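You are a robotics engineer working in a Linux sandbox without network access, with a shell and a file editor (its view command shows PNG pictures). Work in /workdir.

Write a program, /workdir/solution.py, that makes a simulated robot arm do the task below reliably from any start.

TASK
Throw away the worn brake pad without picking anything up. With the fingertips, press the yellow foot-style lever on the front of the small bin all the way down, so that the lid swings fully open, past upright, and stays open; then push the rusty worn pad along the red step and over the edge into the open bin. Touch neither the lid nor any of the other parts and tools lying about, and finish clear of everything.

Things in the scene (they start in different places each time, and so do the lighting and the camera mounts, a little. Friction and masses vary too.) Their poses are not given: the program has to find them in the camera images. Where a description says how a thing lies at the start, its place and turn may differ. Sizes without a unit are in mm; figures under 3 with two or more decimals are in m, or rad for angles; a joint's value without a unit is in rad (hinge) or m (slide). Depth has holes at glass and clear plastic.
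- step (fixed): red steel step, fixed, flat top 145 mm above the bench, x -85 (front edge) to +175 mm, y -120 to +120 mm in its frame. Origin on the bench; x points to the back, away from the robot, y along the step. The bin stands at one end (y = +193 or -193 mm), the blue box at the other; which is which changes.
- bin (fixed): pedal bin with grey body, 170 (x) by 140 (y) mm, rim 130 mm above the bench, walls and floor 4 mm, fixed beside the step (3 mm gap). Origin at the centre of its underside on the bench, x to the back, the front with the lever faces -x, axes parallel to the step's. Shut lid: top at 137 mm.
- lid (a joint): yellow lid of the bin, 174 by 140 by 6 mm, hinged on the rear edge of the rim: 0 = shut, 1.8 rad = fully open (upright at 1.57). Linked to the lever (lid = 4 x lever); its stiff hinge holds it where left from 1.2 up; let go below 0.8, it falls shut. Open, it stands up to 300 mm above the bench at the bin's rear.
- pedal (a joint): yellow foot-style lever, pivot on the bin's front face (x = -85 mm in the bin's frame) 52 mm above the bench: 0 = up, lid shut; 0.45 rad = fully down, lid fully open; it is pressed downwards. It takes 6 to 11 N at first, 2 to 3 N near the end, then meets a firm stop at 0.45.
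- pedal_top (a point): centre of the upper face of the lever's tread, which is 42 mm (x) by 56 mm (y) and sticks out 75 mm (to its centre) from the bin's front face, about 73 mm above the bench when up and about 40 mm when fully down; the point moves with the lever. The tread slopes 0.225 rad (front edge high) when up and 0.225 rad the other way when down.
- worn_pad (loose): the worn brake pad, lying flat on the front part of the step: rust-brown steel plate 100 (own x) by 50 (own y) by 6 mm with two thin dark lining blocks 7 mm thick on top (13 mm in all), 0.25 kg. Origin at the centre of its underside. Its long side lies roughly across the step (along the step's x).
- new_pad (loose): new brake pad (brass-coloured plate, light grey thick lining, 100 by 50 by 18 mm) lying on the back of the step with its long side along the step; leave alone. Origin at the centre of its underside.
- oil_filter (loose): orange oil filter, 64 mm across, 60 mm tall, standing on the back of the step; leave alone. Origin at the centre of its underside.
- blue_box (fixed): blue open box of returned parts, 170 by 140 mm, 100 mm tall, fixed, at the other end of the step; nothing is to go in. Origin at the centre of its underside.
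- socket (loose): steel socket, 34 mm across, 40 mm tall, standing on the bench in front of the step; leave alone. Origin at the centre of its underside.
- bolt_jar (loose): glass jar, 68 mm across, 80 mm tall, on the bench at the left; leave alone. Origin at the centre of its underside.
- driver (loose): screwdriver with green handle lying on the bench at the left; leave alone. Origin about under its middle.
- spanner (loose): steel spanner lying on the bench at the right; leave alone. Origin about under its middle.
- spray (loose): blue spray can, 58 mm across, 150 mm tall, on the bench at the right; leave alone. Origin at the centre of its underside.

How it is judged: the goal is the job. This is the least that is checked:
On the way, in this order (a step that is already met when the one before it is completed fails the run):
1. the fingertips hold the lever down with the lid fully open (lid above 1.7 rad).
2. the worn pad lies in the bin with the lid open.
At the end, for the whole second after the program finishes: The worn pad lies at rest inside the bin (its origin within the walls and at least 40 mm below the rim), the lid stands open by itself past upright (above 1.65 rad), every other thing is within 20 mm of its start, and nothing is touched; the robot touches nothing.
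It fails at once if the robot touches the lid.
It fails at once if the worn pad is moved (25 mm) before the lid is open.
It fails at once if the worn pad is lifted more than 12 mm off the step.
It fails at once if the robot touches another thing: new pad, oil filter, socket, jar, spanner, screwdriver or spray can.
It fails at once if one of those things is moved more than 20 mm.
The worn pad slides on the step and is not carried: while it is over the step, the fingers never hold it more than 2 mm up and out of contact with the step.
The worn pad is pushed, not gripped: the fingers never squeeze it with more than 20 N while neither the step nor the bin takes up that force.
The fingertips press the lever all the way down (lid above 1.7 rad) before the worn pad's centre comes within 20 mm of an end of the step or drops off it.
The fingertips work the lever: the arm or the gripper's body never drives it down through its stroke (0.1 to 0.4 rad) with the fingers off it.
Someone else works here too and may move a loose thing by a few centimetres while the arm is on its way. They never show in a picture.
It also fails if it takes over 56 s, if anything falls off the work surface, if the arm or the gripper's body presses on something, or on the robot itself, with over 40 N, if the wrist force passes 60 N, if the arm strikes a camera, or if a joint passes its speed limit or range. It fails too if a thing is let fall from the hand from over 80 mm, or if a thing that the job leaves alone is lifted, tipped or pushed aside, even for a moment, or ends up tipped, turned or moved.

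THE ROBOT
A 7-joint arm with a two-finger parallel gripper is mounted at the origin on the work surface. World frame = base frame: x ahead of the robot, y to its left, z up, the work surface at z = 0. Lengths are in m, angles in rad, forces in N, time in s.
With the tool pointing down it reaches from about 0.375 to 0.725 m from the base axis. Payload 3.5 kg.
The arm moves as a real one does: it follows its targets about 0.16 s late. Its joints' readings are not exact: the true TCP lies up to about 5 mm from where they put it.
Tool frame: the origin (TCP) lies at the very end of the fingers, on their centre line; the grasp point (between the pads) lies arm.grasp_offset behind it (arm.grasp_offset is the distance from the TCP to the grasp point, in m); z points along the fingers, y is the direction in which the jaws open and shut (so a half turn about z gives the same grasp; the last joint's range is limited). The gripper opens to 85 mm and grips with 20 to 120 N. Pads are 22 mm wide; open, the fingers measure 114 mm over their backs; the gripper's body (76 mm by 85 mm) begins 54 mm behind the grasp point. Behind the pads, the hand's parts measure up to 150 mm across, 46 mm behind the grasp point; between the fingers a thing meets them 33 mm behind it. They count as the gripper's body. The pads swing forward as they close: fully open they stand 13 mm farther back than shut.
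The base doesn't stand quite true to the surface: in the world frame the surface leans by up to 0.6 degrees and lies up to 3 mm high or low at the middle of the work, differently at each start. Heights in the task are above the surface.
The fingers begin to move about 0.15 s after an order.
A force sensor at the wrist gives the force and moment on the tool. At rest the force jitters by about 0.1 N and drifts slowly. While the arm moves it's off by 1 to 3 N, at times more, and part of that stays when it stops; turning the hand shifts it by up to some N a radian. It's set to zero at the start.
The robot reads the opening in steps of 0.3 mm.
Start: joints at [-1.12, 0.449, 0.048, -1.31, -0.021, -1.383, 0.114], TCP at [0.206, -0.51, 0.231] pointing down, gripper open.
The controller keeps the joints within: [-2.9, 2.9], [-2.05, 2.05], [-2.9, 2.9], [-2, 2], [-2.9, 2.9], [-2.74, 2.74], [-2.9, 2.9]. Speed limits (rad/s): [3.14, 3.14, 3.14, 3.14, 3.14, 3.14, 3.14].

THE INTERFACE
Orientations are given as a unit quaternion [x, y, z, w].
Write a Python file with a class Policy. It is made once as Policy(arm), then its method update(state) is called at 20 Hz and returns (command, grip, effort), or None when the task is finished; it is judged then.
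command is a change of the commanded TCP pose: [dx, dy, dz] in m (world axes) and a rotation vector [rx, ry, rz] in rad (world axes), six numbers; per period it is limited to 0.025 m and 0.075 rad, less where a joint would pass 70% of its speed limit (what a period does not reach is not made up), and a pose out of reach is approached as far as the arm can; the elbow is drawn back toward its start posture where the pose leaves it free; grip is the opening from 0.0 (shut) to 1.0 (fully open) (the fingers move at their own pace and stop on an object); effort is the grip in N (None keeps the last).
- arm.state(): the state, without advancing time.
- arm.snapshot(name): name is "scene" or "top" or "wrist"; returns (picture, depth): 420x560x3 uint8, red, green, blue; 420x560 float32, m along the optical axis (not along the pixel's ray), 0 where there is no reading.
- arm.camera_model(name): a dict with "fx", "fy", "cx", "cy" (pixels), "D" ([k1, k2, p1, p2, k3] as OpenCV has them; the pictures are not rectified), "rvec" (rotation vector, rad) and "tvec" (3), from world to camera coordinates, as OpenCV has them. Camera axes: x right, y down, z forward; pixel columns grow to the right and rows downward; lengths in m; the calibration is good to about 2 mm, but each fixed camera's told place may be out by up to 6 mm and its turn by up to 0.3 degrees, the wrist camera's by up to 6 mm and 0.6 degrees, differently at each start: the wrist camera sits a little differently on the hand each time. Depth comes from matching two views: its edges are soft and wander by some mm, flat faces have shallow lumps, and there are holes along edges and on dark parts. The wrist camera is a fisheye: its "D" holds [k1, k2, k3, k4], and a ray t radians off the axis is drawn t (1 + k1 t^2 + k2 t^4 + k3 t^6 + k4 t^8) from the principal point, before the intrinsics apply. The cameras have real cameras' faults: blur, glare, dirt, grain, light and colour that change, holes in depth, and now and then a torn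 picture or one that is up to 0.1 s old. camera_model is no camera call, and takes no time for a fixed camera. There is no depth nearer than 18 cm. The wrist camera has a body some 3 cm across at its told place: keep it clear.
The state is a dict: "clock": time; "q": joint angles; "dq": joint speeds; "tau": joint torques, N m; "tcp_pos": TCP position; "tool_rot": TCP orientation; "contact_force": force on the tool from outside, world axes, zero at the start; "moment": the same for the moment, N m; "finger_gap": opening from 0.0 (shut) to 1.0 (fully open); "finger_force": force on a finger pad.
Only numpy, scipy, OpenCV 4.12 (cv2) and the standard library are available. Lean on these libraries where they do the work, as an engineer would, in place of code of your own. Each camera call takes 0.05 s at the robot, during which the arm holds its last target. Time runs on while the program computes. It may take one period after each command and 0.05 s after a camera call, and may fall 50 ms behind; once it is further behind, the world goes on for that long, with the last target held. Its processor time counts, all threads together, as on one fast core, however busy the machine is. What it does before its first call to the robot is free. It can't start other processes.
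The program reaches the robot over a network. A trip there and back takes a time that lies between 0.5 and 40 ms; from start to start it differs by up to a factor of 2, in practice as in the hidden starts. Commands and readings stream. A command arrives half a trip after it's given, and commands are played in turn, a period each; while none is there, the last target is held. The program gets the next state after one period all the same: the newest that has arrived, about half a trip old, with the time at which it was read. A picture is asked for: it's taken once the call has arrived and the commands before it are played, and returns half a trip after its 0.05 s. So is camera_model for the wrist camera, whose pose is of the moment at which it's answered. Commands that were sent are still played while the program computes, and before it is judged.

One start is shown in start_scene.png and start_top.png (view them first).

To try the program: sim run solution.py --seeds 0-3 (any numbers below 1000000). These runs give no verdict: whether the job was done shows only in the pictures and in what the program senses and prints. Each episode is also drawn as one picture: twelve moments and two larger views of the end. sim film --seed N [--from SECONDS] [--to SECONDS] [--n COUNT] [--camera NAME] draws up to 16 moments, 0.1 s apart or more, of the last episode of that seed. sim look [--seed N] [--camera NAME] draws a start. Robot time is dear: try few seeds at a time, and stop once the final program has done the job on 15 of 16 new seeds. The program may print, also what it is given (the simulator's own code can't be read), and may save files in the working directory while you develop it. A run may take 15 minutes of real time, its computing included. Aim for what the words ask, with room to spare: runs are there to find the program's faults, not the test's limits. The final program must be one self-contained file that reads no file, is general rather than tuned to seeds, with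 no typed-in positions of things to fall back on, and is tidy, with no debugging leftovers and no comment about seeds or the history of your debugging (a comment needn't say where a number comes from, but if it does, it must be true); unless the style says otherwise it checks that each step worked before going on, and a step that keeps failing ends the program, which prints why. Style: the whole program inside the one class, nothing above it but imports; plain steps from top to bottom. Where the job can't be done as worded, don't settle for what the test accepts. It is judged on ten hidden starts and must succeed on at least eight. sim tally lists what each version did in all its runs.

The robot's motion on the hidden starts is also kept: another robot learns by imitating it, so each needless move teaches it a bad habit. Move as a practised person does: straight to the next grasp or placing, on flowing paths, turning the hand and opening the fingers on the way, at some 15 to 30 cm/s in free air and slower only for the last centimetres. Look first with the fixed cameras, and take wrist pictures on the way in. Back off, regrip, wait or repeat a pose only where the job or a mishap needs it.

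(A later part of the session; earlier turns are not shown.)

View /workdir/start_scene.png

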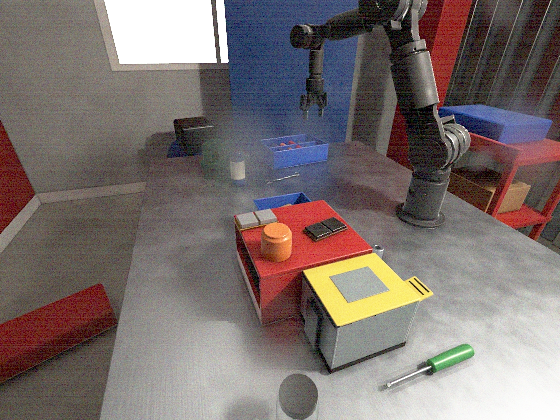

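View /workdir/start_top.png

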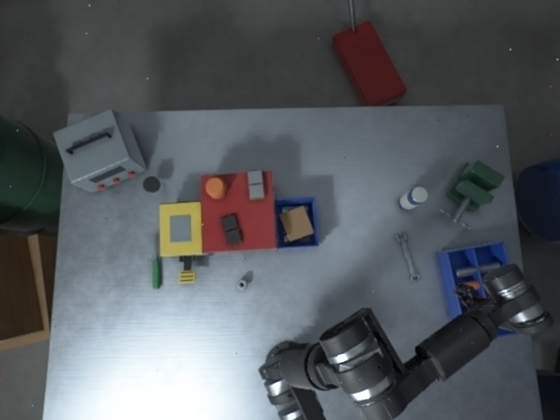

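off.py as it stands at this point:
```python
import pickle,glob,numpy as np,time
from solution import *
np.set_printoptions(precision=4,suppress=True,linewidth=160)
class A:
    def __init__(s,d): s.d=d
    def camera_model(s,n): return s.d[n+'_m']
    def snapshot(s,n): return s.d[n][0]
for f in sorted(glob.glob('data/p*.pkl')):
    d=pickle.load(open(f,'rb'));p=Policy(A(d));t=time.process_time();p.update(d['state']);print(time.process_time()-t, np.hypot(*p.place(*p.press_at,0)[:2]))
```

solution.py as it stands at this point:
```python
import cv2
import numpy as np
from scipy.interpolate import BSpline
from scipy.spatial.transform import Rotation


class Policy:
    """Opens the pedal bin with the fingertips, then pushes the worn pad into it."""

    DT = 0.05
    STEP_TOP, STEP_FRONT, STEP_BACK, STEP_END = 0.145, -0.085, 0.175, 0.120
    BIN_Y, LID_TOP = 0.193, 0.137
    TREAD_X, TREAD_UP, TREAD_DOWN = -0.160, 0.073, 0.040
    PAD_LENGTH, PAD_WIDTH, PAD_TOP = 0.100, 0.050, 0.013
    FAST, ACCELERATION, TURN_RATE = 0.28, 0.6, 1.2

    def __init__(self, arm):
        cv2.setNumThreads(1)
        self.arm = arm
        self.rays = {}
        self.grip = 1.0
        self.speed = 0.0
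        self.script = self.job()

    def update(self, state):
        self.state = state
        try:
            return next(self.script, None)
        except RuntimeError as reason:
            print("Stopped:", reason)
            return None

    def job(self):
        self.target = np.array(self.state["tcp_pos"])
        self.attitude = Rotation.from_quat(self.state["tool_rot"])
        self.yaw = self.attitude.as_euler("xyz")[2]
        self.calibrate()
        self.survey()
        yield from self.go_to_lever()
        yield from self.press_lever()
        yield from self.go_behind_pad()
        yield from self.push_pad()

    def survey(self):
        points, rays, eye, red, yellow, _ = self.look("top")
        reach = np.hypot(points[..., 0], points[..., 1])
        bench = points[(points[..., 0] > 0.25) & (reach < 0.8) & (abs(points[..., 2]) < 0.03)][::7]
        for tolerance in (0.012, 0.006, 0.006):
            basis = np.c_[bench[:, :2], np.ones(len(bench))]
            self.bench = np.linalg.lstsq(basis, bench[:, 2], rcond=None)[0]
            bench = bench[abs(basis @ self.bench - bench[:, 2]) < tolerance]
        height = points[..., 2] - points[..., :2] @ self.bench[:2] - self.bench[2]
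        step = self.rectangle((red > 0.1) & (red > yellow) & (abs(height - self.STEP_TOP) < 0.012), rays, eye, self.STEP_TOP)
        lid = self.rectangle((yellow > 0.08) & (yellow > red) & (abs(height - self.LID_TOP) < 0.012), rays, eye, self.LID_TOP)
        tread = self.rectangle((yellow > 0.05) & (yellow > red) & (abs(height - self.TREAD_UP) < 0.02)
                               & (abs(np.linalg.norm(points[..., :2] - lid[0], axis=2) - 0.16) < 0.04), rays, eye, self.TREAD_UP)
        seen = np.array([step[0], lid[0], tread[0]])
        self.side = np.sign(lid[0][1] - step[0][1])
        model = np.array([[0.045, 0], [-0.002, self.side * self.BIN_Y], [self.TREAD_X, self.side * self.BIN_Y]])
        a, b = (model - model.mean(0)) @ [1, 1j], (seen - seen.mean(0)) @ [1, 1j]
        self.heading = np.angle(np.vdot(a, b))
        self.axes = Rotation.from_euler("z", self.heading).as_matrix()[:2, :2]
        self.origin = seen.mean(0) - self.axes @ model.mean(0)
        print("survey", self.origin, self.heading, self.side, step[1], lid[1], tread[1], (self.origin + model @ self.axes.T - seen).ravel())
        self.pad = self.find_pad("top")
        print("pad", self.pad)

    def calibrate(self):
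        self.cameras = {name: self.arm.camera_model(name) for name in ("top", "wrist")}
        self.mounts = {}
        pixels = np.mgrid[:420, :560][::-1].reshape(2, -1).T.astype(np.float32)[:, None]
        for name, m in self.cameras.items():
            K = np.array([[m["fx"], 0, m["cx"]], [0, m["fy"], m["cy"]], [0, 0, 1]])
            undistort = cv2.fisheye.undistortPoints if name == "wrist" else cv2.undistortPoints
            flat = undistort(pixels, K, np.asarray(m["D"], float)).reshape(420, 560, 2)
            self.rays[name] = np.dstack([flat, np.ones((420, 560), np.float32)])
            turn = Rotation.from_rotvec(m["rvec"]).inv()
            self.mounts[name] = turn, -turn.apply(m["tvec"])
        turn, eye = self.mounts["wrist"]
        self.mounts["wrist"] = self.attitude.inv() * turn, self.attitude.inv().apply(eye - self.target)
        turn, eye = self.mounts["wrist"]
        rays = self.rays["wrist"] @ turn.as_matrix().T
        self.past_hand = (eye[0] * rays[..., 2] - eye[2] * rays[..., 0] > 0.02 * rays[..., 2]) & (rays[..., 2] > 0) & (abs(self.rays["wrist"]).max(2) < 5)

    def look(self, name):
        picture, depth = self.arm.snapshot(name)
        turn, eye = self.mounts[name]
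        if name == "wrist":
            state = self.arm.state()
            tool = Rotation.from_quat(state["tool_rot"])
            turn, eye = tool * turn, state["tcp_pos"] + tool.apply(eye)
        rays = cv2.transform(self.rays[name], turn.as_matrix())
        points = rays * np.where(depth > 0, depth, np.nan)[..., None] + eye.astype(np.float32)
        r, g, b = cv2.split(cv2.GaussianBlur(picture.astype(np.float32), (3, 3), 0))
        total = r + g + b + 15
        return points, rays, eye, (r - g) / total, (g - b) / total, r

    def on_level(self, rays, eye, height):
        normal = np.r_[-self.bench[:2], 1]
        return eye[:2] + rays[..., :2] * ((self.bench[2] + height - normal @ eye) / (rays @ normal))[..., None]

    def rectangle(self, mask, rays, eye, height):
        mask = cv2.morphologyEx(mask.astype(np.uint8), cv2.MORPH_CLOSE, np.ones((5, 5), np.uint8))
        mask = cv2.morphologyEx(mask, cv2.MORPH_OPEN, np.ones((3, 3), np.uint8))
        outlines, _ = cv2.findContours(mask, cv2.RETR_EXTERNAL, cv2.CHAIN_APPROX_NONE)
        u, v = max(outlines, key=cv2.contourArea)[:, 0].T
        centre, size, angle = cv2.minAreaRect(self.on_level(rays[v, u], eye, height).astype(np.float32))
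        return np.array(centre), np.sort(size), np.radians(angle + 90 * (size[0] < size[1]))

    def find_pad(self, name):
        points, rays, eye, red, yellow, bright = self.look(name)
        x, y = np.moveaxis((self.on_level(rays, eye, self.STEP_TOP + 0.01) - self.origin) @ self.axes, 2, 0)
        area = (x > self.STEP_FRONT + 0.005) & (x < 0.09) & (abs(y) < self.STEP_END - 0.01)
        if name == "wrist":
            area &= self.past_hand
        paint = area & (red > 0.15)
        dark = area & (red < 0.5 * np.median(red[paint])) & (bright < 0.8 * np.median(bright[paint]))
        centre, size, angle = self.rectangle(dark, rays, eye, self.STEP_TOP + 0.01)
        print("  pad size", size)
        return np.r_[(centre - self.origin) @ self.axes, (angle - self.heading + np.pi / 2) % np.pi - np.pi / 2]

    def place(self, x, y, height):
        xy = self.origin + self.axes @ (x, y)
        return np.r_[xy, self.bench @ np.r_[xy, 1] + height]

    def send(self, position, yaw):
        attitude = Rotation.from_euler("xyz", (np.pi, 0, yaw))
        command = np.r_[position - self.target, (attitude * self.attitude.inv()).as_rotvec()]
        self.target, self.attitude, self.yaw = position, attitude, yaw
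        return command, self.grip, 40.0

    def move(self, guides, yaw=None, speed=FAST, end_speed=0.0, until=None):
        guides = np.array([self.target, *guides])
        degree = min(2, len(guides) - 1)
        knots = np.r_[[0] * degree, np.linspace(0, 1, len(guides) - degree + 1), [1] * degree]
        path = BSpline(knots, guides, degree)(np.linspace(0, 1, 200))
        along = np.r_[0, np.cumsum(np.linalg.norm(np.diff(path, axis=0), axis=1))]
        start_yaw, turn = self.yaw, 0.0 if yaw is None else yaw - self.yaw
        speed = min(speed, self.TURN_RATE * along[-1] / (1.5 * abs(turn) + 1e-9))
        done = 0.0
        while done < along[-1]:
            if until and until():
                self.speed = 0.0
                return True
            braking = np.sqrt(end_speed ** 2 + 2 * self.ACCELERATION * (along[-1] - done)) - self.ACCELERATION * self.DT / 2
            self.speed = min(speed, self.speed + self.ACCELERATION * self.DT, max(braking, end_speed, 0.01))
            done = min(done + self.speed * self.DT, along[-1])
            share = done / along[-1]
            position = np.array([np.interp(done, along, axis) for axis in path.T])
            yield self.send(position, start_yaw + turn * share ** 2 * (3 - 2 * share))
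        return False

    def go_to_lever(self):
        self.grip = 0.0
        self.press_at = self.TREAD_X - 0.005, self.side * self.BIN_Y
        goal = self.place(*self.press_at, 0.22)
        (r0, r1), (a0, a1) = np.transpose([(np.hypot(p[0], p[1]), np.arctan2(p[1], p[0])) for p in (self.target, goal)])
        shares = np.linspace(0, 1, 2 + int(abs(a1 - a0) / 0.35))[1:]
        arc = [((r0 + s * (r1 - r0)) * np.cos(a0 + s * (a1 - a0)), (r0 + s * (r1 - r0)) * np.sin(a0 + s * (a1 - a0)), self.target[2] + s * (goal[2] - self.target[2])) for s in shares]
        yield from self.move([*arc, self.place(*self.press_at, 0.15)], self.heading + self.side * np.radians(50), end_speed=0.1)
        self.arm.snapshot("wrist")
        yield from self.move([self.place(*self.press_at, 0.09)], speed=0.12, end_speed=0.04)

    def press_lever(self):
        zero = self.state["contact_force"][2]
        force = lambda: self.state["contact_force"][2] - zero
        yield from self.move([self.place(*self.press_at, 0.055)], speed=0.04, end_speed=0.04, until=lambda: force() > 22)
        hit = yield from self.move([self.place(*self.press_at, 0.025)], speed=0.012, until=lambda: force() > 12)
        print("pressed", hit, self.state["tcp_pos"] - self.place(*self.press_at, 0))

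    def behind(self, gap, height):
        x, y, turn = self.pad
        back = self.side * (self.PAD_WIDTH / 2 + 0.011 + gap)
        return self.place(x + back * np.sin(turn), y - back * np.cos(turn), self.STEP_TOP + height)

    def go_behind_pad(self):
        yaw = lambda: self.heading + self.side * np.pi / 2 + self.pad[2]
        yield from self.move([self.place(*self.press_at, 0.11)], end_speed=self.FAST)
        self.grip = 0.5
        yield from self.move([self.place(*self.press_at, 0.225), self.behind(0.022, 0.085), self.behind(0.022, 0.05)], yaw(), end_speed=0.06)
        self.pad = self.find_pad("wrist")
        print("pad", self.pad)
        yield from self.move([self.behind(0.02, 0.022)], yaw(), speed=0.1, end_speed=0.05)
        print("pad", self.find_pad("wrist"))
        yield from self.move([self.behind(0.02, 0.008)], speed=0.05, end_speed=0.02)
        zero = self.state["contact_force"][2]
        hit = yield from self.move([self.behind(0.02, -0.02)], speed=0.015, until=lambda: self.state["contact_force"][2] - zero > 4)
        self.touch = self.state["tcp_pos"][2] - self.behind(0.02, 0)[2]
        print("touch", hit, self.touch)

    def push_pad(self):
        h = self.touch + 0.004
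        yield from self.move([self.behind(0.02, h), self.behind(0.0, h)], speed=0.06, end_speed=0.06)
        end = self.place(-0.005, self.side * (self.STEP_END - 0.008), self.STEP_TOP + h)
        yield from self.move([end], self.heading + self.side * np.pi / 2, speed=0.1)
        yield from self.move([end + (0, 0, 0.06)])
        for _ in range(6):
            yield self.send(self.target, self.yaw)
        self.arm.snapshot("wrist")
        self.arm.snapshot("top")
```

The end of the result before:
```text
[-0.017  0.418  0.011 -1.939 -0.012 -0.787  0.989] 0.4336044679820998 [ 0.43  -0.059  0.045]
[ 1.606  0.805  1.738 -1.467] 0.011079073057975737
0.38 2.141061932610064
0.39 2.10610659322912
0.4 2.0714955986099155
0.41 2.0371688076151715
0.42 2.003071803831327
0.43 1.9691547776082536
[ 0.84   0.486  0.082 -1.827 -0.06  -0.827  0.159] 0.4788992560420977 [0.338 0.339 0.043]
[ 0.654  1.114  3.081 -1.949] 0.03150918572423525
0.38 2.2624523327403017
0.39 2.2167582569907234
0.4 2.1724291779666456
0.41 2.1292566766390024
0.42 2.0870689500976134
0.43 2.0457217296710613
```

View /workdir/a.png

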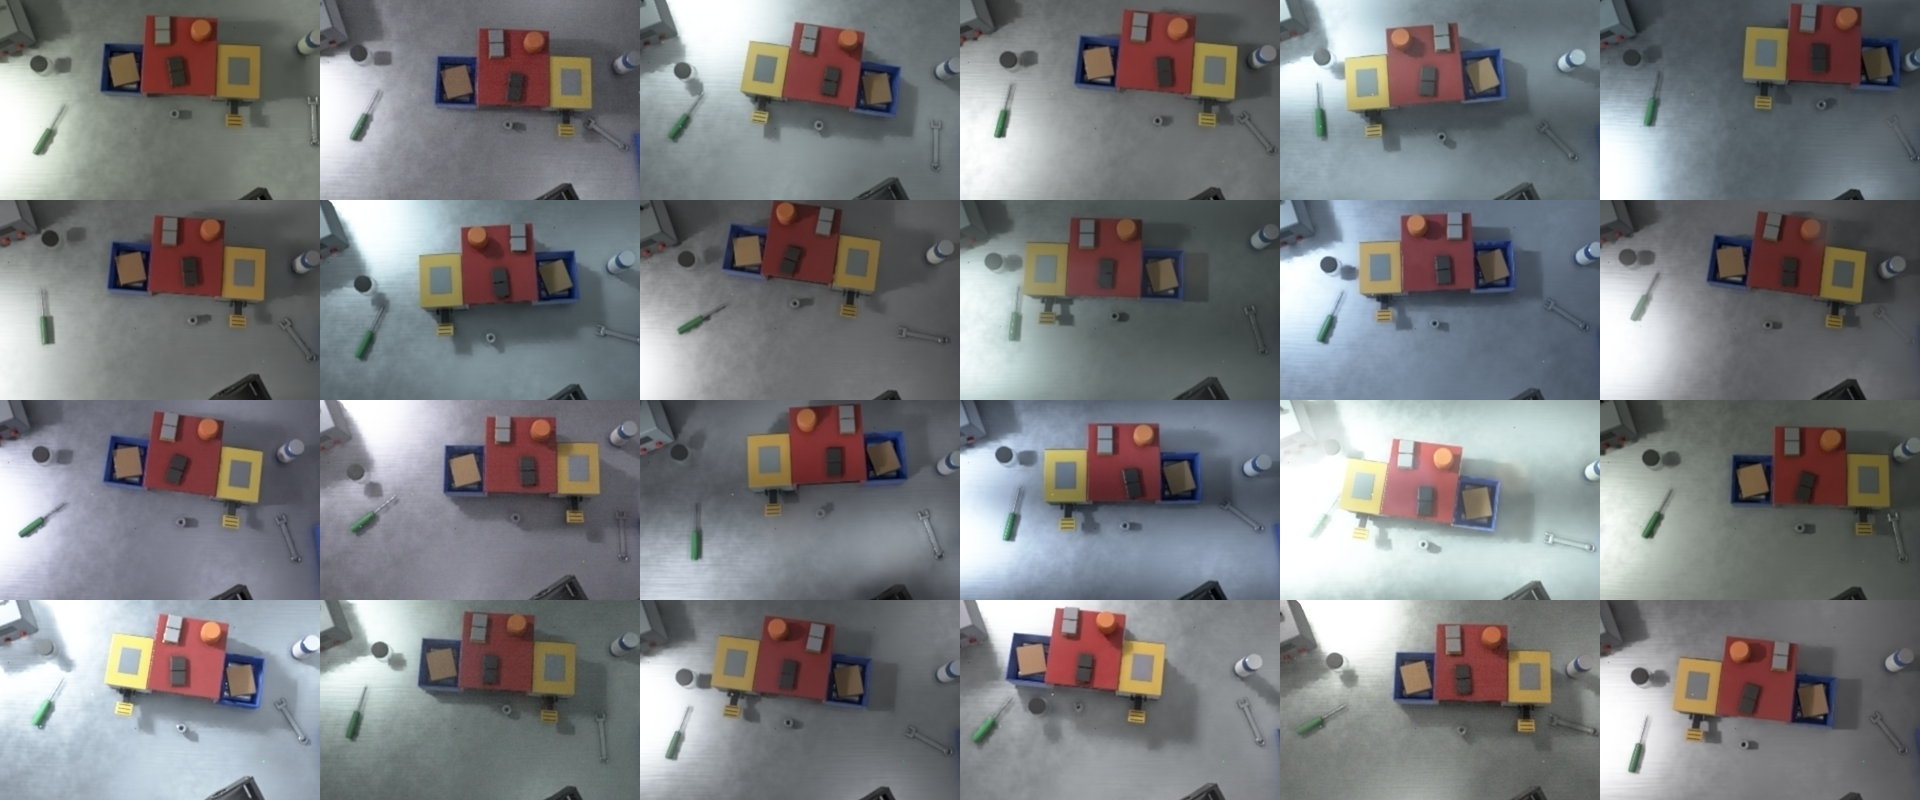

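```bash
cd /workdir; cat > solution.py <<'E'
from types import SimpleNamespace

import cv2
import numpy as np
from scipy.interpolate import BSpline
from scipy.spatial.transform import Rotation


class Policy:
    """Opens the pedal bin with the fingertips, then pushes the worn pad into it.

    The steps are generators that yield one command per period. Places are given in the
    step's frame (x to the back, y along the step) with their height above the bench.
    """

    PERIOD, LAG = 0.05, 0.2
    TRAVEL_SPEED, ACCELERATION, TURN_RATE = 0.28, 0.6, 1.2
    TRIES = 3

    STEP_FRONT, STEP_BACK, STEP_END, STEP_TOP = -0.085, 0.175, 0.120, 0.145
    BIN_Y, BIN_BACK, RIM, LID_TOP, LID_OPEN = 0.193, 0.085, 0.130, 0.137, 1.8
    TREAD_X, TREAD_UP, TREAD_DOWN = -0.160, 0.073, 0.040
    PAD_LENGTH, PAD_WIDTH = 0.100, 0.050

    FINGER_HALF_WIDTH = 0.011
    PRESS_X = TREAD_X - 0.005       # a little away from the lid's front edge
    PRESS_TURN = np.radians(50)     # keeps both the camera and the knuckles out of the lid's sweep
    PUSH_OPENING = 0.5              # two fingertips apart keep the pad from spinning
    PUSH_HEIGHT = 0.004
    INNER_REACH, HAND_LENGTH = 0.425, 0.36

    def __init__(self, arm):
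        cv2.setNumThreads(1)
        self.arm = arm
        self.grip, self.speed = 1.0, 0.0
        self.origin, self.heading, self.bench = np.zeros(2), 0.0, np.zeros(3)
        self.script = self.job()

    def update(self, state):
        self.state = state
        try:
            return next(self.script, None)
        except RuntimeError as reason:
            print("Stopped:", reason)
            return None

    # ------------------------------------------------------------------ the job

    def job(self):
        self.set_up()
        self.survey()

        yield from self.go_to_lever()
        for _ in range(self.TRIES):
            self.aim_at_lever()
            if (yield from self.press_lever()):
                break
            yield from self.move([self.over_lever(0.16)])
            yield from self.hold(self.LAG)
        else:
            raise RuntimeError("the lever does not go down to its stop with the lid open")

        yield from self.leave_lever()
        for attempt in range(self.TRIES):
            yield from self.go_behind_pad()
            yield from self.push_pad(extra=0.006 * attempt)
            view = self.look("wrist")
            if not self.lid_is_open(view):
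                raise RuntimeError("the lid is no longer open")
            if self.pad_is_in_bin(view):
                print("Done: the worn pad lies in the open bin.")
                return
        raise RuntimeError("the worn pad does not go into the bin")

    def set_up(self):
        """Note the start pose and where each camera sits; the wrist camera's is in the tool frame."""
        self.target = np.array(self.state["tcp_pos"])
        self.attitude = Rotation.from_quat(self.state["tool_rot"])
        self.cameras = {}
        for name in ("top", "wrist"):
            model = self.arm.camera_model(name)
            turn = Rotation.from_rotvec(model["rvec"]).inv()
            eye = -turn.apply(model["tvec"])
            if name == "wrist":
                turn, eye = self.attitude.inv() * turn, self.attitude.inv().apply(eye - self.target)
            matrix = np.array([[model["fx"], 0, model["cx"]], [0, model["fy"], model["cy"]], [0, 0, 1.0]])
            self.cameras[name] = SimpleNamespace(turn=turn, eye=eye, matrix=matrix, lens=np.array(model["D"], float))

    def survey(self):
        """Find the bench, the step with its bin, and the worn pad from above."""
        for _ in range(2 * self.TRIES):
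            view = self.look("top")
            if self.find_step(view) and self.find_pad(view):
                return
        raise RuntimeError("the top camera does not show the step, the bin and the worn pad")

    def go_to_lever(self):
        """Swing round the base above everything on the bench, and curve down over the lever."""
        self.grip = 0.0
        goal = self.over_lever(0.225)
        ends = [(np.hypot(x, y), np.arctan2(y, x), z) for x, y, z in (self.target, goal)]
        radius, bearing, z = np.linspace(*ends, 2 + int(abs(ends[1][1] - ends[0][1]) / 0.35))[1:].T
        arc = np.c_[radius * np.cos(bearing), radius * np.sin(bearing), z]
        # Close to the base the elbow cannot fold far enough unless the wrist leans outwards.
        lean = np.clip((self.INNER_REACH - radius[-1]) / self.HAND_LENGTH, 0, 0.08)
        tilt = Rotation.from_rotvec(lean * np.array([-np.sin(bearing[-1]), np.cos(bearing[-1]), 0]))
        guides = [*arc, self.over_lever(0.16), self.over_lever(0.135)]
        yield from self.move(guides, tilt * self.facing(self.side * self.PRESS_TURN), end_speed=0.1)

    def aim_at_lever(self):
        """Correct the step's place by where the wrist camera sees the tread."""
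        tread = self.find_tread(self.look("wrist"))
        if tread is not None:
            self.origin = self.place(*(2 / 3 * (tread - (self.TREAD_X, self.side * self.BIN_Y))), 0)[:2]

    def press_lever(self):
        """Press the lever to its stop; returns whether it is there with the lid open."""
        yield from self.move([self.over_lever(self.TREAD_UP + 0.03)], speed=0.12, end_speed=0.05)
        zero = self.state["contact_force"][2]

        def load():
            return self.state["contact_force"][2] - zero

        lowest = self.over_lever(self.TREAD_DOWN - 0.018)
        if not (yield from self.move([lowest], speed=0.05, until=lambda: load() > 3.5)):
            return False
        stop = self.state["tcp_pos"][2] - (self.TREAD_UP - self.TREAD_DOWN)
        near_stop = np.r_[lowest[:2], max(stop + 0.002, lowest[2] + 0.001)]
        yield from self.move([near_stop], speed=0.05, end_speed=0.012, until=lambda: load() > 20)

        # The lever gets lighter towards the end, so the stop shows as a rise over the least load.
        loads = []

        def at_stop():
            loads.append(load())
            return loads[-1] > min(min(loads) + 6, 20)

        if not (yield from self.move([lowest], speed=0.012, until=at_stop)):
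            return False
        self.speed = 0.0
        yield self.command(self.target + (0, 0, 0.0015), self.attitude)
        yield from self.hold(self.LAG)
        if not self.lid_is_open(self.look("wrist")):
            return False

        # The stop's height is known, which fixes all heights better than the cameras can.
        self.bench[2] += self.target[2] + 0.001 - self.over_lever(self.TREAD_DOWN)[2]
        return True

    def leave_lever(self):
        """Rise in front of the bin and open the fingers once they are off the tread."""
        yield from self.move([self.over_lever(0.11)], end_speed=self.TRAVEL_SPEED)
        self.grip = self.PUSH_OPENING

    def go_behind_pad(self):
        """Come down behind the worn pad, checking on the way that it has not been moved."""
        guides = [np.r_[self.target[:2], self.behind_pad(0.08)[2]], self.behind_pad(0.085), self.behind_pad(0.045)]
        yield from self.move(guides, self.square_to_pad(), end_speed=0.08)
        self.check_pad()
        for _ in range(self.TRIES):
            yield from self.move([self.behind_pad(0.04), self.behind_pad(0.022)], self.square_to_pad(),
                                 speed=0.15, end_speed=0.05)
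            if self.check_pad() < 0.01:
                return
        raise RuntimeError("the worn pad does not stay in one place")

    def check_pad(self):
        """Look at the lid and the worn pad from the wrist; returns how far the pad is from where it was."""
        before = self.pad
        for _ in range(self.TRIES):
            view = self.look("wrist")
            if self.lid_is_open(view) and self.find_pad(view):
                return np.linalg.norm(self.pad - before)
        raise RuntimeError("the wrist camera does not show the worn pad on the step and the lid open")

    def push_pad(self, extra):
        """Slide the pad until its centre is well over the edge, then sweep up and clear."""
        zero = np.array(self.state["contact_force"])

        def load():
            return self.state["contact_force"] - zero

        guides = [self.behind_pad(self.PUSH_HEIGHT), self.behind_pad(self.PUSH_HEIGHT, gap=0.0)]
        blocked = yield from self.move(guides, self.square_to_pad(), speed=0.06, end_speed=0.06,
                                       until=lambda: load()[2] > 8)
        level = self.STEP_TOP + self.PUSH_HEIGHT
        tipping = self.STEP_END - self.PAD_WIDTH / 2 - self.FINGER_HALF_WIDTH + extra
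        if not blocked:
            blocked = yield from self.move([self.place(self.lane, self.side * (tipping + 0.014), level)],
                                           self.facing(self.side * np.pi / 2), speed=0.12, end_speed=0.08,
                                           until=lambda: np.linalg.norm(load()) > 20)
        if blocked:
            self.speed = 0.0
            yield from self.move([self.target + (0, 0, 0.07)])
        else:
            end = self.place(self.lane, self.side * (tipping + 0.024), level)
            yield from self.move([end, end + (0, 0, 0.02), end + (0, 0, 0.07)], speed=0.2)
        yield from self.hold(self.LAG)

    # ------------------------------------------------------------------ places

    def place(self, x, y, height):
        """World point(s) for coordinates in the step's frame."""
        cos, sin = np.cos(self.heading), np.sin(self.heading)
        wx, wy = self.origin[0] + cos * x - sin * y, self.origin[1] + sin * x + cos * y
        return np.stack([wx, wy, self.bench[0] * wx + self.bench[1] * wy + self.bench[2] + height], axis=-1)

    def over_lever(self, height):
        return self.place(self.PRESS_X, self.side * self.BIN_Y, height)

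    def behind_pad(self, height, gap=0.02):
        """Where the fingers stand a gap behind the pad, at a height above the step."""
        back = self.side * (self.PAD_WIDTH / 2 + self.FINGER_HALF_WIDTH + gap)
        x, y = self.pad + back * np.array([np.sin(self.pad_turn), -np.cos(self.pad_turn)])
        return self.place(x, y, self.STEP_TOP + height)

    def facing(self, turn):
        """Fingers down, with the camera's side of the hand turned this far from the step's x."""
        return Rotation.from_euler("xyz", (np.pi, 0, self.heading + turn))

    def square_to_pad(self):
        return self.facing(self.side * np.pi / 2 + self.pad_turn)

    # ------------------------------------------------------------------ moving

    def command(self, position, attitude):
        change = np.r_[position - self.target, (attitude * self.attitude.inv()).as_rotvec()]
        self.target, self.attitude = position, attitude
        return change, self.grip, None

    def hold(self, seconds):
        self.speed = 0.0
        for _ in range(round(seconds / self.PERIOD)):
            yield self.command(self.target, self.attitude)

    def move(self, guides, attitude=None, speed=TRAVEL_SPEED, end_speed=0.0, until=None):
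        """Follow a curve that rounds the guide points and ends at the last; True if `until` cut it short."""
        guides = np.array([self.target, *guides])
        degree = min(2, len(guides) - 1)
        knots = np.r_[[0] * degree, np.linspace(0, 1, len(guides) - degree + 1), [1] * degree]
        path = BSpline(knots, guides, degree)(np.linspace(0, 1, 200))
        along = np.r_[0, np.cumsum(np.linalg.norm(np.diff(path, axis=0), axis=1))]
        length = max(along[-1], 1e-4)
        start = self.attitude
        turn = np.zeros(3) if attitude is None else (attitude * start.inv()).as_rotvec()
        speed = min(speed, self.TURN_RATE * length / (1.5 * np.linalg.norm(turn) + 1e-9))

        gain = self.ACCELERATION * self.PERIOD
        speeds, left = [self.speed], length
        while left > 0:
            braking = np.sqrt(end_speed ** 2 + 2 * self.ACCELERATION * left) - gain / 2
            speeds.append(min(speed, speeds[-1] + gain, max(braking, end_speed, 0.01)))
            left -= speeds[-1] * self.PERIOD

        for self.speed, share in zip(speeds[1:], np.cumsum(speeds[1:]) / sum(speeds[1:])):
            if until is not None and until():
                return True
            position = np.array([np.interp(share * length, along, axis) for axis in path.T])
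            yield self.command(position, Rotation.from_rotvec(turn * share ** 2 * (3 - 2 * share)) * start)
        return False

    # ------------------------------------------------------------------ seeing

    def look(self, name):
        """Take a picture, together with the camera's pose in the world."""
        picture, depth = self.arm.snapshot(name)
        camera = self.cameras[name]
        turn, eye = camera.turn, camera.eye
        if name == "wrist":
            state = self.arm.state()
            tool = Rotation.from_quat(state["tool_rot"])
            turn, eye = tool * turn, state["tcp_pos"] + tool.apply(eye)
        return SimpleNamespace(name=name, picture=cv2.GaussianBlur(picture, (3, 3), 0), depth=depth, turn=turn, eye=eye)

    def sample(self, view, points):
        """What a picture shows at a grid of world points; `rise` is how far above them the surface lies."""
        camera = self.cameras[view.name]
        local = view.turn.inv().apply((points - view.eye).reshape(-1, 3))
        project = cv2.fisheye.projectPoints if view.name == "wrist" else cv2.projectPoints
        pixels = project(local[:, None], np.zeros(3), np.zeros(3), camera.matrix, camera.lens)[0]
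        pixels = pixels.reshape(*points.shape[:2], 2).astype(np.float32)
        r, g, b = cv2.split(cv2.remap(view.picture, pixels, None, cv2.INTER_LINEAR).astype(np.float32))
        depth = cv2.remap(view.depth, pixels, None, cv2.INTER_NEAREST)
        ratio = np.where(depth > 0, depth, np.nan) / local[:, 2].reshape(depth.shape)
        total = r + g + b + 15
        seen = SimpleNamespace(bright=r, red=(r - g) / total, yellow=(g - b) / total,
                               rise=(1 - ratio) * (view.eye[2] - points[..., 2]),
                               open=np.ones(depth.shape, bool))
        if view.name == "wrist":
            # Only rays that pass in front of the fingertips are sure to miss the hand.
            rays = camera.turn.apply(local).reshape(points.shape)
            seen.open = camera.eye[0] - camera.eye[2] * rays[..., 0] / rays[..., 2] > 0.02
        return seen

    def chart(self, view, xs, ys, height, cell=0.002):
        """Sample a picture on a level grid in the step's frame."""
        x, y = np.meshgrid(np.arange(min(xs), max(xs), cell), np.arange(min(ys), max(ys), cell))
        seen = self.sample(view, self.place(x, y, height))
        seen.x, seen.y = x, y
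        return seen

    @staticmethod
    def rectangle(chart, mask, length, width, slack):
        """Centre and direction of the largest patch in a mask, or None if it is not of that size."""
        mask = cv2.morphologyEx(mask.astype(np.uint8), cv2.MORPH_CLOSE, np.ones((5, 5), np.uint8))
        mask = cv2.morphologyEx(mask, cv2.MORPH_OPEN, np.ones((3, 3), np.uint8))
        outlines = cv2.findContours(mask, cv2.RETR_EXTERNAL, cv2.CHAIN_APPROX_SIMPLE)[0]
        if not outlines:
            return None
        column, row = max(outlines, key=cv2.contourArea)[:, 0].T
        centre, size, angle = cv2.minAreaRect(np.float32(np.c_[chart.x[row, column], chart.y[row, column]]))
        if np.any(np.abs(np.sort(size) - (width, length)) > slack):
            return None
        return SimpleNamespace(centre=np.array(centre), angle=np.radians(angle + 90 * (size[0] < size[1])))

    @staticmethod
    def yellow_at_level(chart, tolerance):
        """Yellow paint at the chart's height; glare turns it white."""
        paint = (chart.yellow > 0.05) | (chart.bright > 240)
        return paint & (chart.red < chart.yellow + 0.03) & (np.abs(chart.rise) < tolerance)

    def find_step(self, view):
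        """Fit the bench's plane, then the step's frame to the step, the lid and the tread."""
        self.origin, self.heading, self.bench = np.zeros(2), 0.0, np.zeros(3)
        bench = self.chart(view, (0.3, 0.75), (-0.45, 0.45), 0, cell=0.01)
        basis = np.stack([bench.x, bench.y, np.ones_like(bench.x)], axis=-1)
        for tolerance in (0.03, 0.012, 0.006):
            flat = np.abs(bench.rise - basis @ self.bench) < tolerance
            self.bench = np.linalg.lstsq(basis[flat], bench.rise[flat], rcond=None)[0]

        top = self.chart(view, (0.25, 0.9), (-0.5, 0.5), self.STEP_TOP, cell=0.003)
        paint = (top.red > 0.07) & (top.red > top.yellow) & (np.abs(top.rise) < 0.012)
        step = self.rectangle(top, paint, self.STEP_BACK - self.STEP_FRONT, 2 * self.STEP_END, 0.025)
        if step is None:
            return False
        middle = (self.STEP_FRONT + self.STEP_BACK) / 2
        self.origin, self.heading = step.centre, (step.angle + np.pi / 4) % (np.pi / 2) - np.pi / 4
        self.origin = self.place(-middle, 0, 0)[:2]

        for self.side in (-1, 1):
            end = self.chart(view, (-0.12, 0.12), self.side * np.array([0.11, 0.29]), self.LID_TOP)
            lid = self.rectangle(end, self.yellow_at_level(end, 0.012), 0.174, 0.140, 0.025)
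            if lid is not None:
                break
        else:
            return False

        pairs = [((middle, 0), (middle, 0)), ((-0.002, self.side * self.BIN_Y), lid.centre)]
        tread = self.find_tread(view)
        if tread is not None:
            pairs.append(((self.TREAD_X, self.side * self.BIN_Y), tread))
        model, seen = (np.array(pairs) @ (1, 1j)).T
        turn = np.angle(np.vdot(model - model.mean(), seen - seen.mean()))
        shift = seen.mean() - np.exp(1j * turn) * model.mean()
        self.origin, self.heading = self.place(shift.real, shift.imag, 0)[:2], self.heading + turn
        return True

    def find_tread(self, view):
        """The centre of the raised tread in the step's frame, or None."""
        around = np.array([-0.055, 0.055])
        chart = self.chart(view, self.TREAD_X + around, self.side * self.BIN_Y + around, self.TREAD_UP)
        tread = self.rectangle(chart, self.yellow_at_level(chart, 0.025), 0.056, 0.042, 0.013)
        return None if tread is None else tread.centre

    def find_pad(self, view):
        """Find the dark pad on the red step, and a lane to the bin that misses the things behind it."""
        chart = self.chart(view, (self.STEP_FRONT + 0.002, 0.1), (0.008 - self.STEP_END, self.STEP_END - 0.008),
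                           self.STEP_TOP + 0.01)
        paint = chart.open & (chart.red > 0.08)
        if paint.sum() < 500:
            return False
        red, bright = np.median(chart.red[paint]), np.median(chart.bright[paint])
        dark = chart.open & (chart.red < 0.5 * red) & (chart.bright < 0.8 * bright)
        # The hand or the step's end may cut off part of the pad's width.
        pad = self.rectangle(chart, dark, self.PAD_LENGTH, self.PAD_WIDTH - 0.01, 0.022)
        if pad is None:
            return False
        self.pad, self.pad_turn = pad.centre, (pad.angle + np.pi / 2) % np.pi - np.pi / 2

        other = chart.open & ~dark & ((chart.red < 0.3 * red) | (chart.yellow > 0.6 * chart.red))
        other &= (chart.x > 0.03) & (self.side * (chart.y - self.pad[1]) > -self.PAD_WIDTH / 2)
        other = cv2.morphologyEx(other.astype(np.uint8), cv2.MORPH_OPEN, np.ones((5, 5), np.uint8)) > 0
        self.lane = np.clip(chart.x[other].min(initial=0.1) - self.PAD_LENGTH / 2 - 0.02, -0.022, -0.008)
        return True

    def lid_is_open(self, view):
        """Whether there is yellow where the fully open lid stands and none over the bin's mouth."""
        out, y = np.meshgrid(np.linspace(0.04, 0.14, 12), self.side * self.BIN_Y + np.linspace(-0.05, 0.05, 12))
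        lid = self.sample(view, self.place(self.BIN_BACK - out * np.cos(self.LID_OPEN), y,
                                           self.RIM + out * np.sin(self.LID_OPEN)))
        mouth = self.sample(view, self.place(self.BIN_BACK - out, y, self.RIM))
        return np.mean(lid.yellow > 0.06) > 0.5 and np.mean(mouth.yellow > 0.1) < 0.3

    def pad_is_in_bin(self, view):
        """Whether the step's end and the bin's mouth are free and something lies on the bin's dark floor."""
        return True
E
cat >> hook.py <<'E'
_Q=Policy
class Policy(_Q):
    TOUCH=False
    def find_pad(s,v):
        r=_Q.find_pad(s,v); print(' %.2f'%s.state['clock'],v.name,'pad',r,getattr(s,'pad',0),round(getattr(s,'pad_turn',0),3),'lane',round(getattr(s,'lane',0),4)); return r
    def find_tread(s,v):
        r=_Q.find_tread(s,v); print(' ',v.name,'tread',None if r is None else r-(s.TREAD_X,s.side*s.BIN_Y)); return r
    def press_lever(s):
        b=s.bench[2]; r=yield from _Q.press_lever(s)
        s.stopm=s.state['tcp_pos'][2]-s.over_lever(s.TREAD_DOWN)[2]
        print('  press',r,'side',s.side,'r %.3f q4 %.3f dz %.4f meas-ref %.4f F %.1f'%(np.hypot(*s.target[:2]),s.state['q'][3],s.bench[2]-b,s.stopm,s.state['contact_force'][2])); return r
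    def push_pad(s,extra):
        if s.TOUCH:
            yield from s.move([s.behind_pad(0.008)],speed=.05,end_speed=.01); yield from s.hold(.3)
            off=s.state['tcp_pos'][2]-s.target[2]; z=s.state['contact_force'][2]
            yield from s.move([s.behind_pad(-0.01)],speed=.01,until=lambda:s.state['contact_force'][2]-z>4)
            m=s.state['tcp_pos'][2]-s.behind_pad(0)[2]
            print('  TOUCH meas %.4f (vs stop %.4f) cmd %.4f'%(m,m-s.stopm,m-off))
            yield from s.move([s.behind_pad(0.012)]); yield from s.hold(.3)
        yield from _Q.push_pad(s,extra)
E
cat > off.py <<'E'
import pickle,glob,numpy as np,time
from solution import *
np.set_printoptions(precision=4,suppress=True,linewidth=160)
class A:
    def __init__(s,d): s.d=d
    def camera_model(s,n): return s.d[n+'_m']
    def snapshot(s,n): return s.d[n][0]
for f in sorted(glob.glob('data/p*.pkl')):
    d=pickle.load(open(f,'rb'));p=Policy(A(d));t=time.process_time();r=p.update(d['state']);t=time.process_time()-t
    if r is None: print(f,'FAIL');continue
    tr=p.find_tread(p.look('top'))
    print(f[5:14],'%.2f r %.3f'%(t,np.hypot(*p.over_lever(0)[:2])),p.origin,'%.3f'%p.heading,p.side,p.pad,'%.2f %.3f'%(p.pad_turn,p.lane),None if tr is None else tr-(p.TREAD_X,p.side*p.BIN_Y))
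E
python3 off.py
```

```text
p0_892.pk 1.08 r 0.443 [ 0.5515 -0.0081] 0.031 -1 [-0.0213  0.0139] -0.14 -0.008 [0.002 0.002]
p1_893.pk 1.15 r 0.435 [ 0.4918 -0.1363] -0.113 -1 [-0.0185 -0.0039] 0.27 -0.008 [0.004 0.003]
p2_888.pk 0.81 r 0.458 [ 0.5155 -0.0377] 0.150 -1 [-0.0148 -0.0121] -0.23 -0.008 [0.001 0.001]
p3_889.pk 0.33 r 0.468 [ 0.5667 -0.1107] -0.141 -1 [-0.0343  0.0128] 0.19 -0.008 [0.004 0.002]
p4_2401.p 0.47 r 0.434 [0.6161 0.1141] -0.115 -1 [-0.0138  0.0285] 0.28 -0.008 [0.004 0.002]
p5_2404.p 0.73 r 0.484 [0.4921 0.1357] -0.079 1 [-0.0098  0.0257] -0.06 -0.008 [ 0.003 -0.001]
pp1027786 0.72 r 0.444 [ 0.5754 -0.0058] -0.051 -1 [-0.015   0.0081] 0.19 -0.008 [0.005 0.002]
pp1144523 0.29 r 0.478 [ 0.5541 -0.0827] 0.003 -1 [-0.0316 -0.0045] -0.14 -0.008 [0.003 0.003]
pp1208141 4.02 r 0.443 [ 0.5313 -0.0189] -0.151 1 [-0.0109 -0.0281] -0.04 -0.008 [ 0.003 -0.002]
pp1241779 0.32 r 0.460 [ 0.566  -0.0624] -0.060 -1 [-0.024  -0.0292] 0.17 -0.008 [0.003 0.002]
pp1456405 0.21 r 0.426 [0.5238 0.0823] 0.103 1 [-0.0162 -0.006 ] -0.17 -0.008 [ 0.002 -0.001]
pp1641922 0.17 r 0.455 [ 0.6078 -0.1511] -0.048 1 [-0.0129  0.0209] 0.06 -0.008 [0.003 0.   ]
pp1710641 0.17 r 0.443 [ 0.5569 -0.0363] -0.046 -1 [-0.0149 -0.0116] 0.15 -0.008 [0.004 0.002]
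pp1850947 0.34 r 0.415 [ 0.5531 -0.0295] 0.026 1 [-0.0251 -0.0013] 0.07 -0.008 [ 0.003 -0.001]
pp1920337 0.56 r 0.462 [0.6354 0.0604] -0.123 -1 [-0.0344  0.0264] -0.18 -0.008 [0.004 0.002]
pp1965740 0.19 r 0.493 [0.551  0.0938] -0.048 1 [-0.0168 -0.0059] -0.04 -0.008 [ 0.003 -0.001]
pp207011. 0.31 r 0.465 [0.575  0.0562] 0.058 1 [-0.021  -0.0173] 0.03 -0.008 [ 0.002 -0.002]
pp2084279 0.31 r 0.441 [ 0.567  -0.0463] -0.108 -1 [-0.022 -0.012] 0.00 -0.008 [0.003 0.001]
pp2299302 0.14 r 0.439 [ 0.5662 -0.0418] -0.103 -1 [-0.0173  0.0173] -0.23 -0.008 [0.003 0.002]
pp2319419 0.18 r 0.478 [ 0.5528 -0.1003] -0.032 -1 [-0.0152 -0.0212] 0.05 -0.008 [0.002 0.002]
pp3123370 0.51 r 0.461 [ 0.6111 -0.0421] 0.042 1 [-0.027 -0.018] 0.00 -0.008 [ 0.004 -0.002]
pp3340329 0.18 r 0.427 [0.5419 0.0085] 0.002 1 [-0.0353 -0.0256] 0.17 -0.008 [ 0.004 -0.002]
pp3379124 0.20 r 0.485 [0.4867 0.1183] -0.150 1 [-0.029  -0.0227] 0.06 -0.008 [ 0.001 -0.001]
pp4986664 0.17 r 0.481 [ 0.5417 -0.0989] 0.019 -1 [-0.0361  0.0192] -0.24 -0.008 [0.004 0.002]
pp4988938 0.19 r 0.453 [ 0.5516 -0.0343] -0.144 1 [-0.0133  0.0273] 0.17 -0.008 [ 0.004 -0.001]
pp643575. 0.17 r 0.456 [ 0.5916 -0.0077] -0.064 -1 [-0.022  0.019] 0.00 -0.008 [0.003 0.002]
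pp7462985 0.19 r 0.523 [0.5833 0.0559] -0.142 1 [-0.02   0.013] 0.00 -0.008 [ 0.002 -0.001]
pp777231. 0.21 r 0.414 [0.5941 0.1556] -0.082 -1 [-0.027 -0.006] 0.00 -0.008 [0.003 0.003]
pp803095. 0.18 r 0.458 [ 0.559  -0.0571] -0.033 -1 [-0.0181  0.0291] 0.10 -0.008 [0.004 0.002]
pp993580. 0.19 r 0.454 [0.5162 0.0418] -0.125 1 [-0.0334  0.0207] -0.17 -0.008 [ 0.002 -0.002]
```

```bash
cd /workdir; mkdir -p old; mv data/r*.pkl old; cat solution.py hook.py | sed 's/TOUCH=False/TOUCH=True/' > dev.py; for s in 12 30 19 11 0-1; do sim run dev.py --seeds $s & done; wait
```

```text
seed 11: stopped at 0.11 s: the program stopped with an error, or used up its computing time (0.11 s)
  peaks (forces smoothed over 0.04 s; joint_speed as a share of its limit): {'wrist_N': 0.01, 'joint_speed': 0.0}
  printed:
    Traceback (most recent call last):
      File "/workdir/dev.py", line 417, in update
        s.log['tr'].append((st,np.array(s.target),s.yaw,_t.process_time()-t))
                                                  ^^^^^
    AttributeError: 'Policy' object has no attribute 'yaw'
      top tread [0.007  0.0009]
     0.00 top pad True [-0.0242 -0.0255] 0.138 lane -0.008
1 run
seed 30: stopped at 0.13 s: the program stopped with an error, or used up its computing time (0.13 s)
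  peaks (forces smoothed over 0.04 s; joint_speed as a share of its limit): {'wrist_N': 0.02, 'joint_speed': 0.0}
  printed:
    Traceback (most recent call last):
      File "/workdir/dev.py", line 417, in update
        s.log['tr'].append((st,np.array(s.target),s.yaw,_t.process_time()-t))
                                                  ^^^^^
    AttributeError: 'Policy' object has no attribute 'yaw'
      top tread [ 0.0028 -0.0038]
     0.00 top pad True [-0.0251 -0.0012] 0.071 lane -0.008
1 run
seed 12: stopped at 0.11 s: the program stopped with an error, or used up its computing time (0.11 s)
  peaks (forces smoothed over 0.04 s; joint_speed as a share of its limit): {'wrist_N': 0.05, 'joint_speed': 0.0}
  printed:
    Traceback (most recent call last):
      File "/workdir/dev.py", line 417, in update
        s.log['tr'].append((st,np.array(s.target),s.yaw,_t.process_time()-t))
                                                  ^^^^^
    AttributeError: 'Policy' object has no attribute 'yaw'
      top tread [ 0.011 -0.001]
     0.00 top pad True [-0.027 -0.006] 0.0 lane -0.008
1 run
seed 19: stopped at 0.11 s: the program stopped with an error, or used up its computing time (0.11 s)
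  peaks (forces smoothed over 0.04 s; joint_speed as a share of its limit): {'wrist_N': 0.09, 'joint_speed': 0.0}
  printed:
    Traceback (most recent call last):
      File "/workdir/dev.py", line 417, in update
        s.log['tr'].append((st,np.array(s.target),s.yaw,_t.process_time()-t))
                                                  ^^^^^
    AttributeError: 'Policy' object has no attribute 'yaw'
      top tread [ 0.007 -0.   ]
     0.00 top pad True [-0.0201  0.0122] -0.04 lane -0.008
1 run
seed 0: stopped at 0.12 s: the program stopped with an error, or used up its computing time (0.12 s)
  peaks (forces smoothed over 0.04 s; joint_speed as a share of its limit): {'wrist_N': 0.03, 'joint_speed': 0.0}
  printed:
    Traceback (most recent call last):
      File "/workdir/dev.py", line 417, in update
        s.log['tr'].append((st,np.array(s.target),s.yaw,_t.process_time()-t))
                                                  ^^^^^
    AttributeError: 'Policy' object has no attribute 'yaw'
      top tread [0.006 0.002]
     0.00 top pad True [-0.0342  0.013 ] 0.157 lane -0.008
seed 1: stopped at 0.13 s: the program stopped with an error, or used up its computing time (0.13 s)
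  peaks (forces smoothed over 0.04 s; joint_speed as a share of its limit): {'wrist_N': 0.01, 'joint_speed': 0.0}
  printed:
    Traceback (most recent call last):
      File "/workdir/dev.py", line 417, in update
        s.log['tr'].append((st,np.array(s.target),s.yaw,_t.process_time()-t))
                                                  ^^^^^
    AttributeError: 'Policy' object has no attribute 'yaw'
      top tread [0.006 0.001]
     0.00 top pad True [-0.0152 -0.0129] -0.231 lane -0.008
2 run
```

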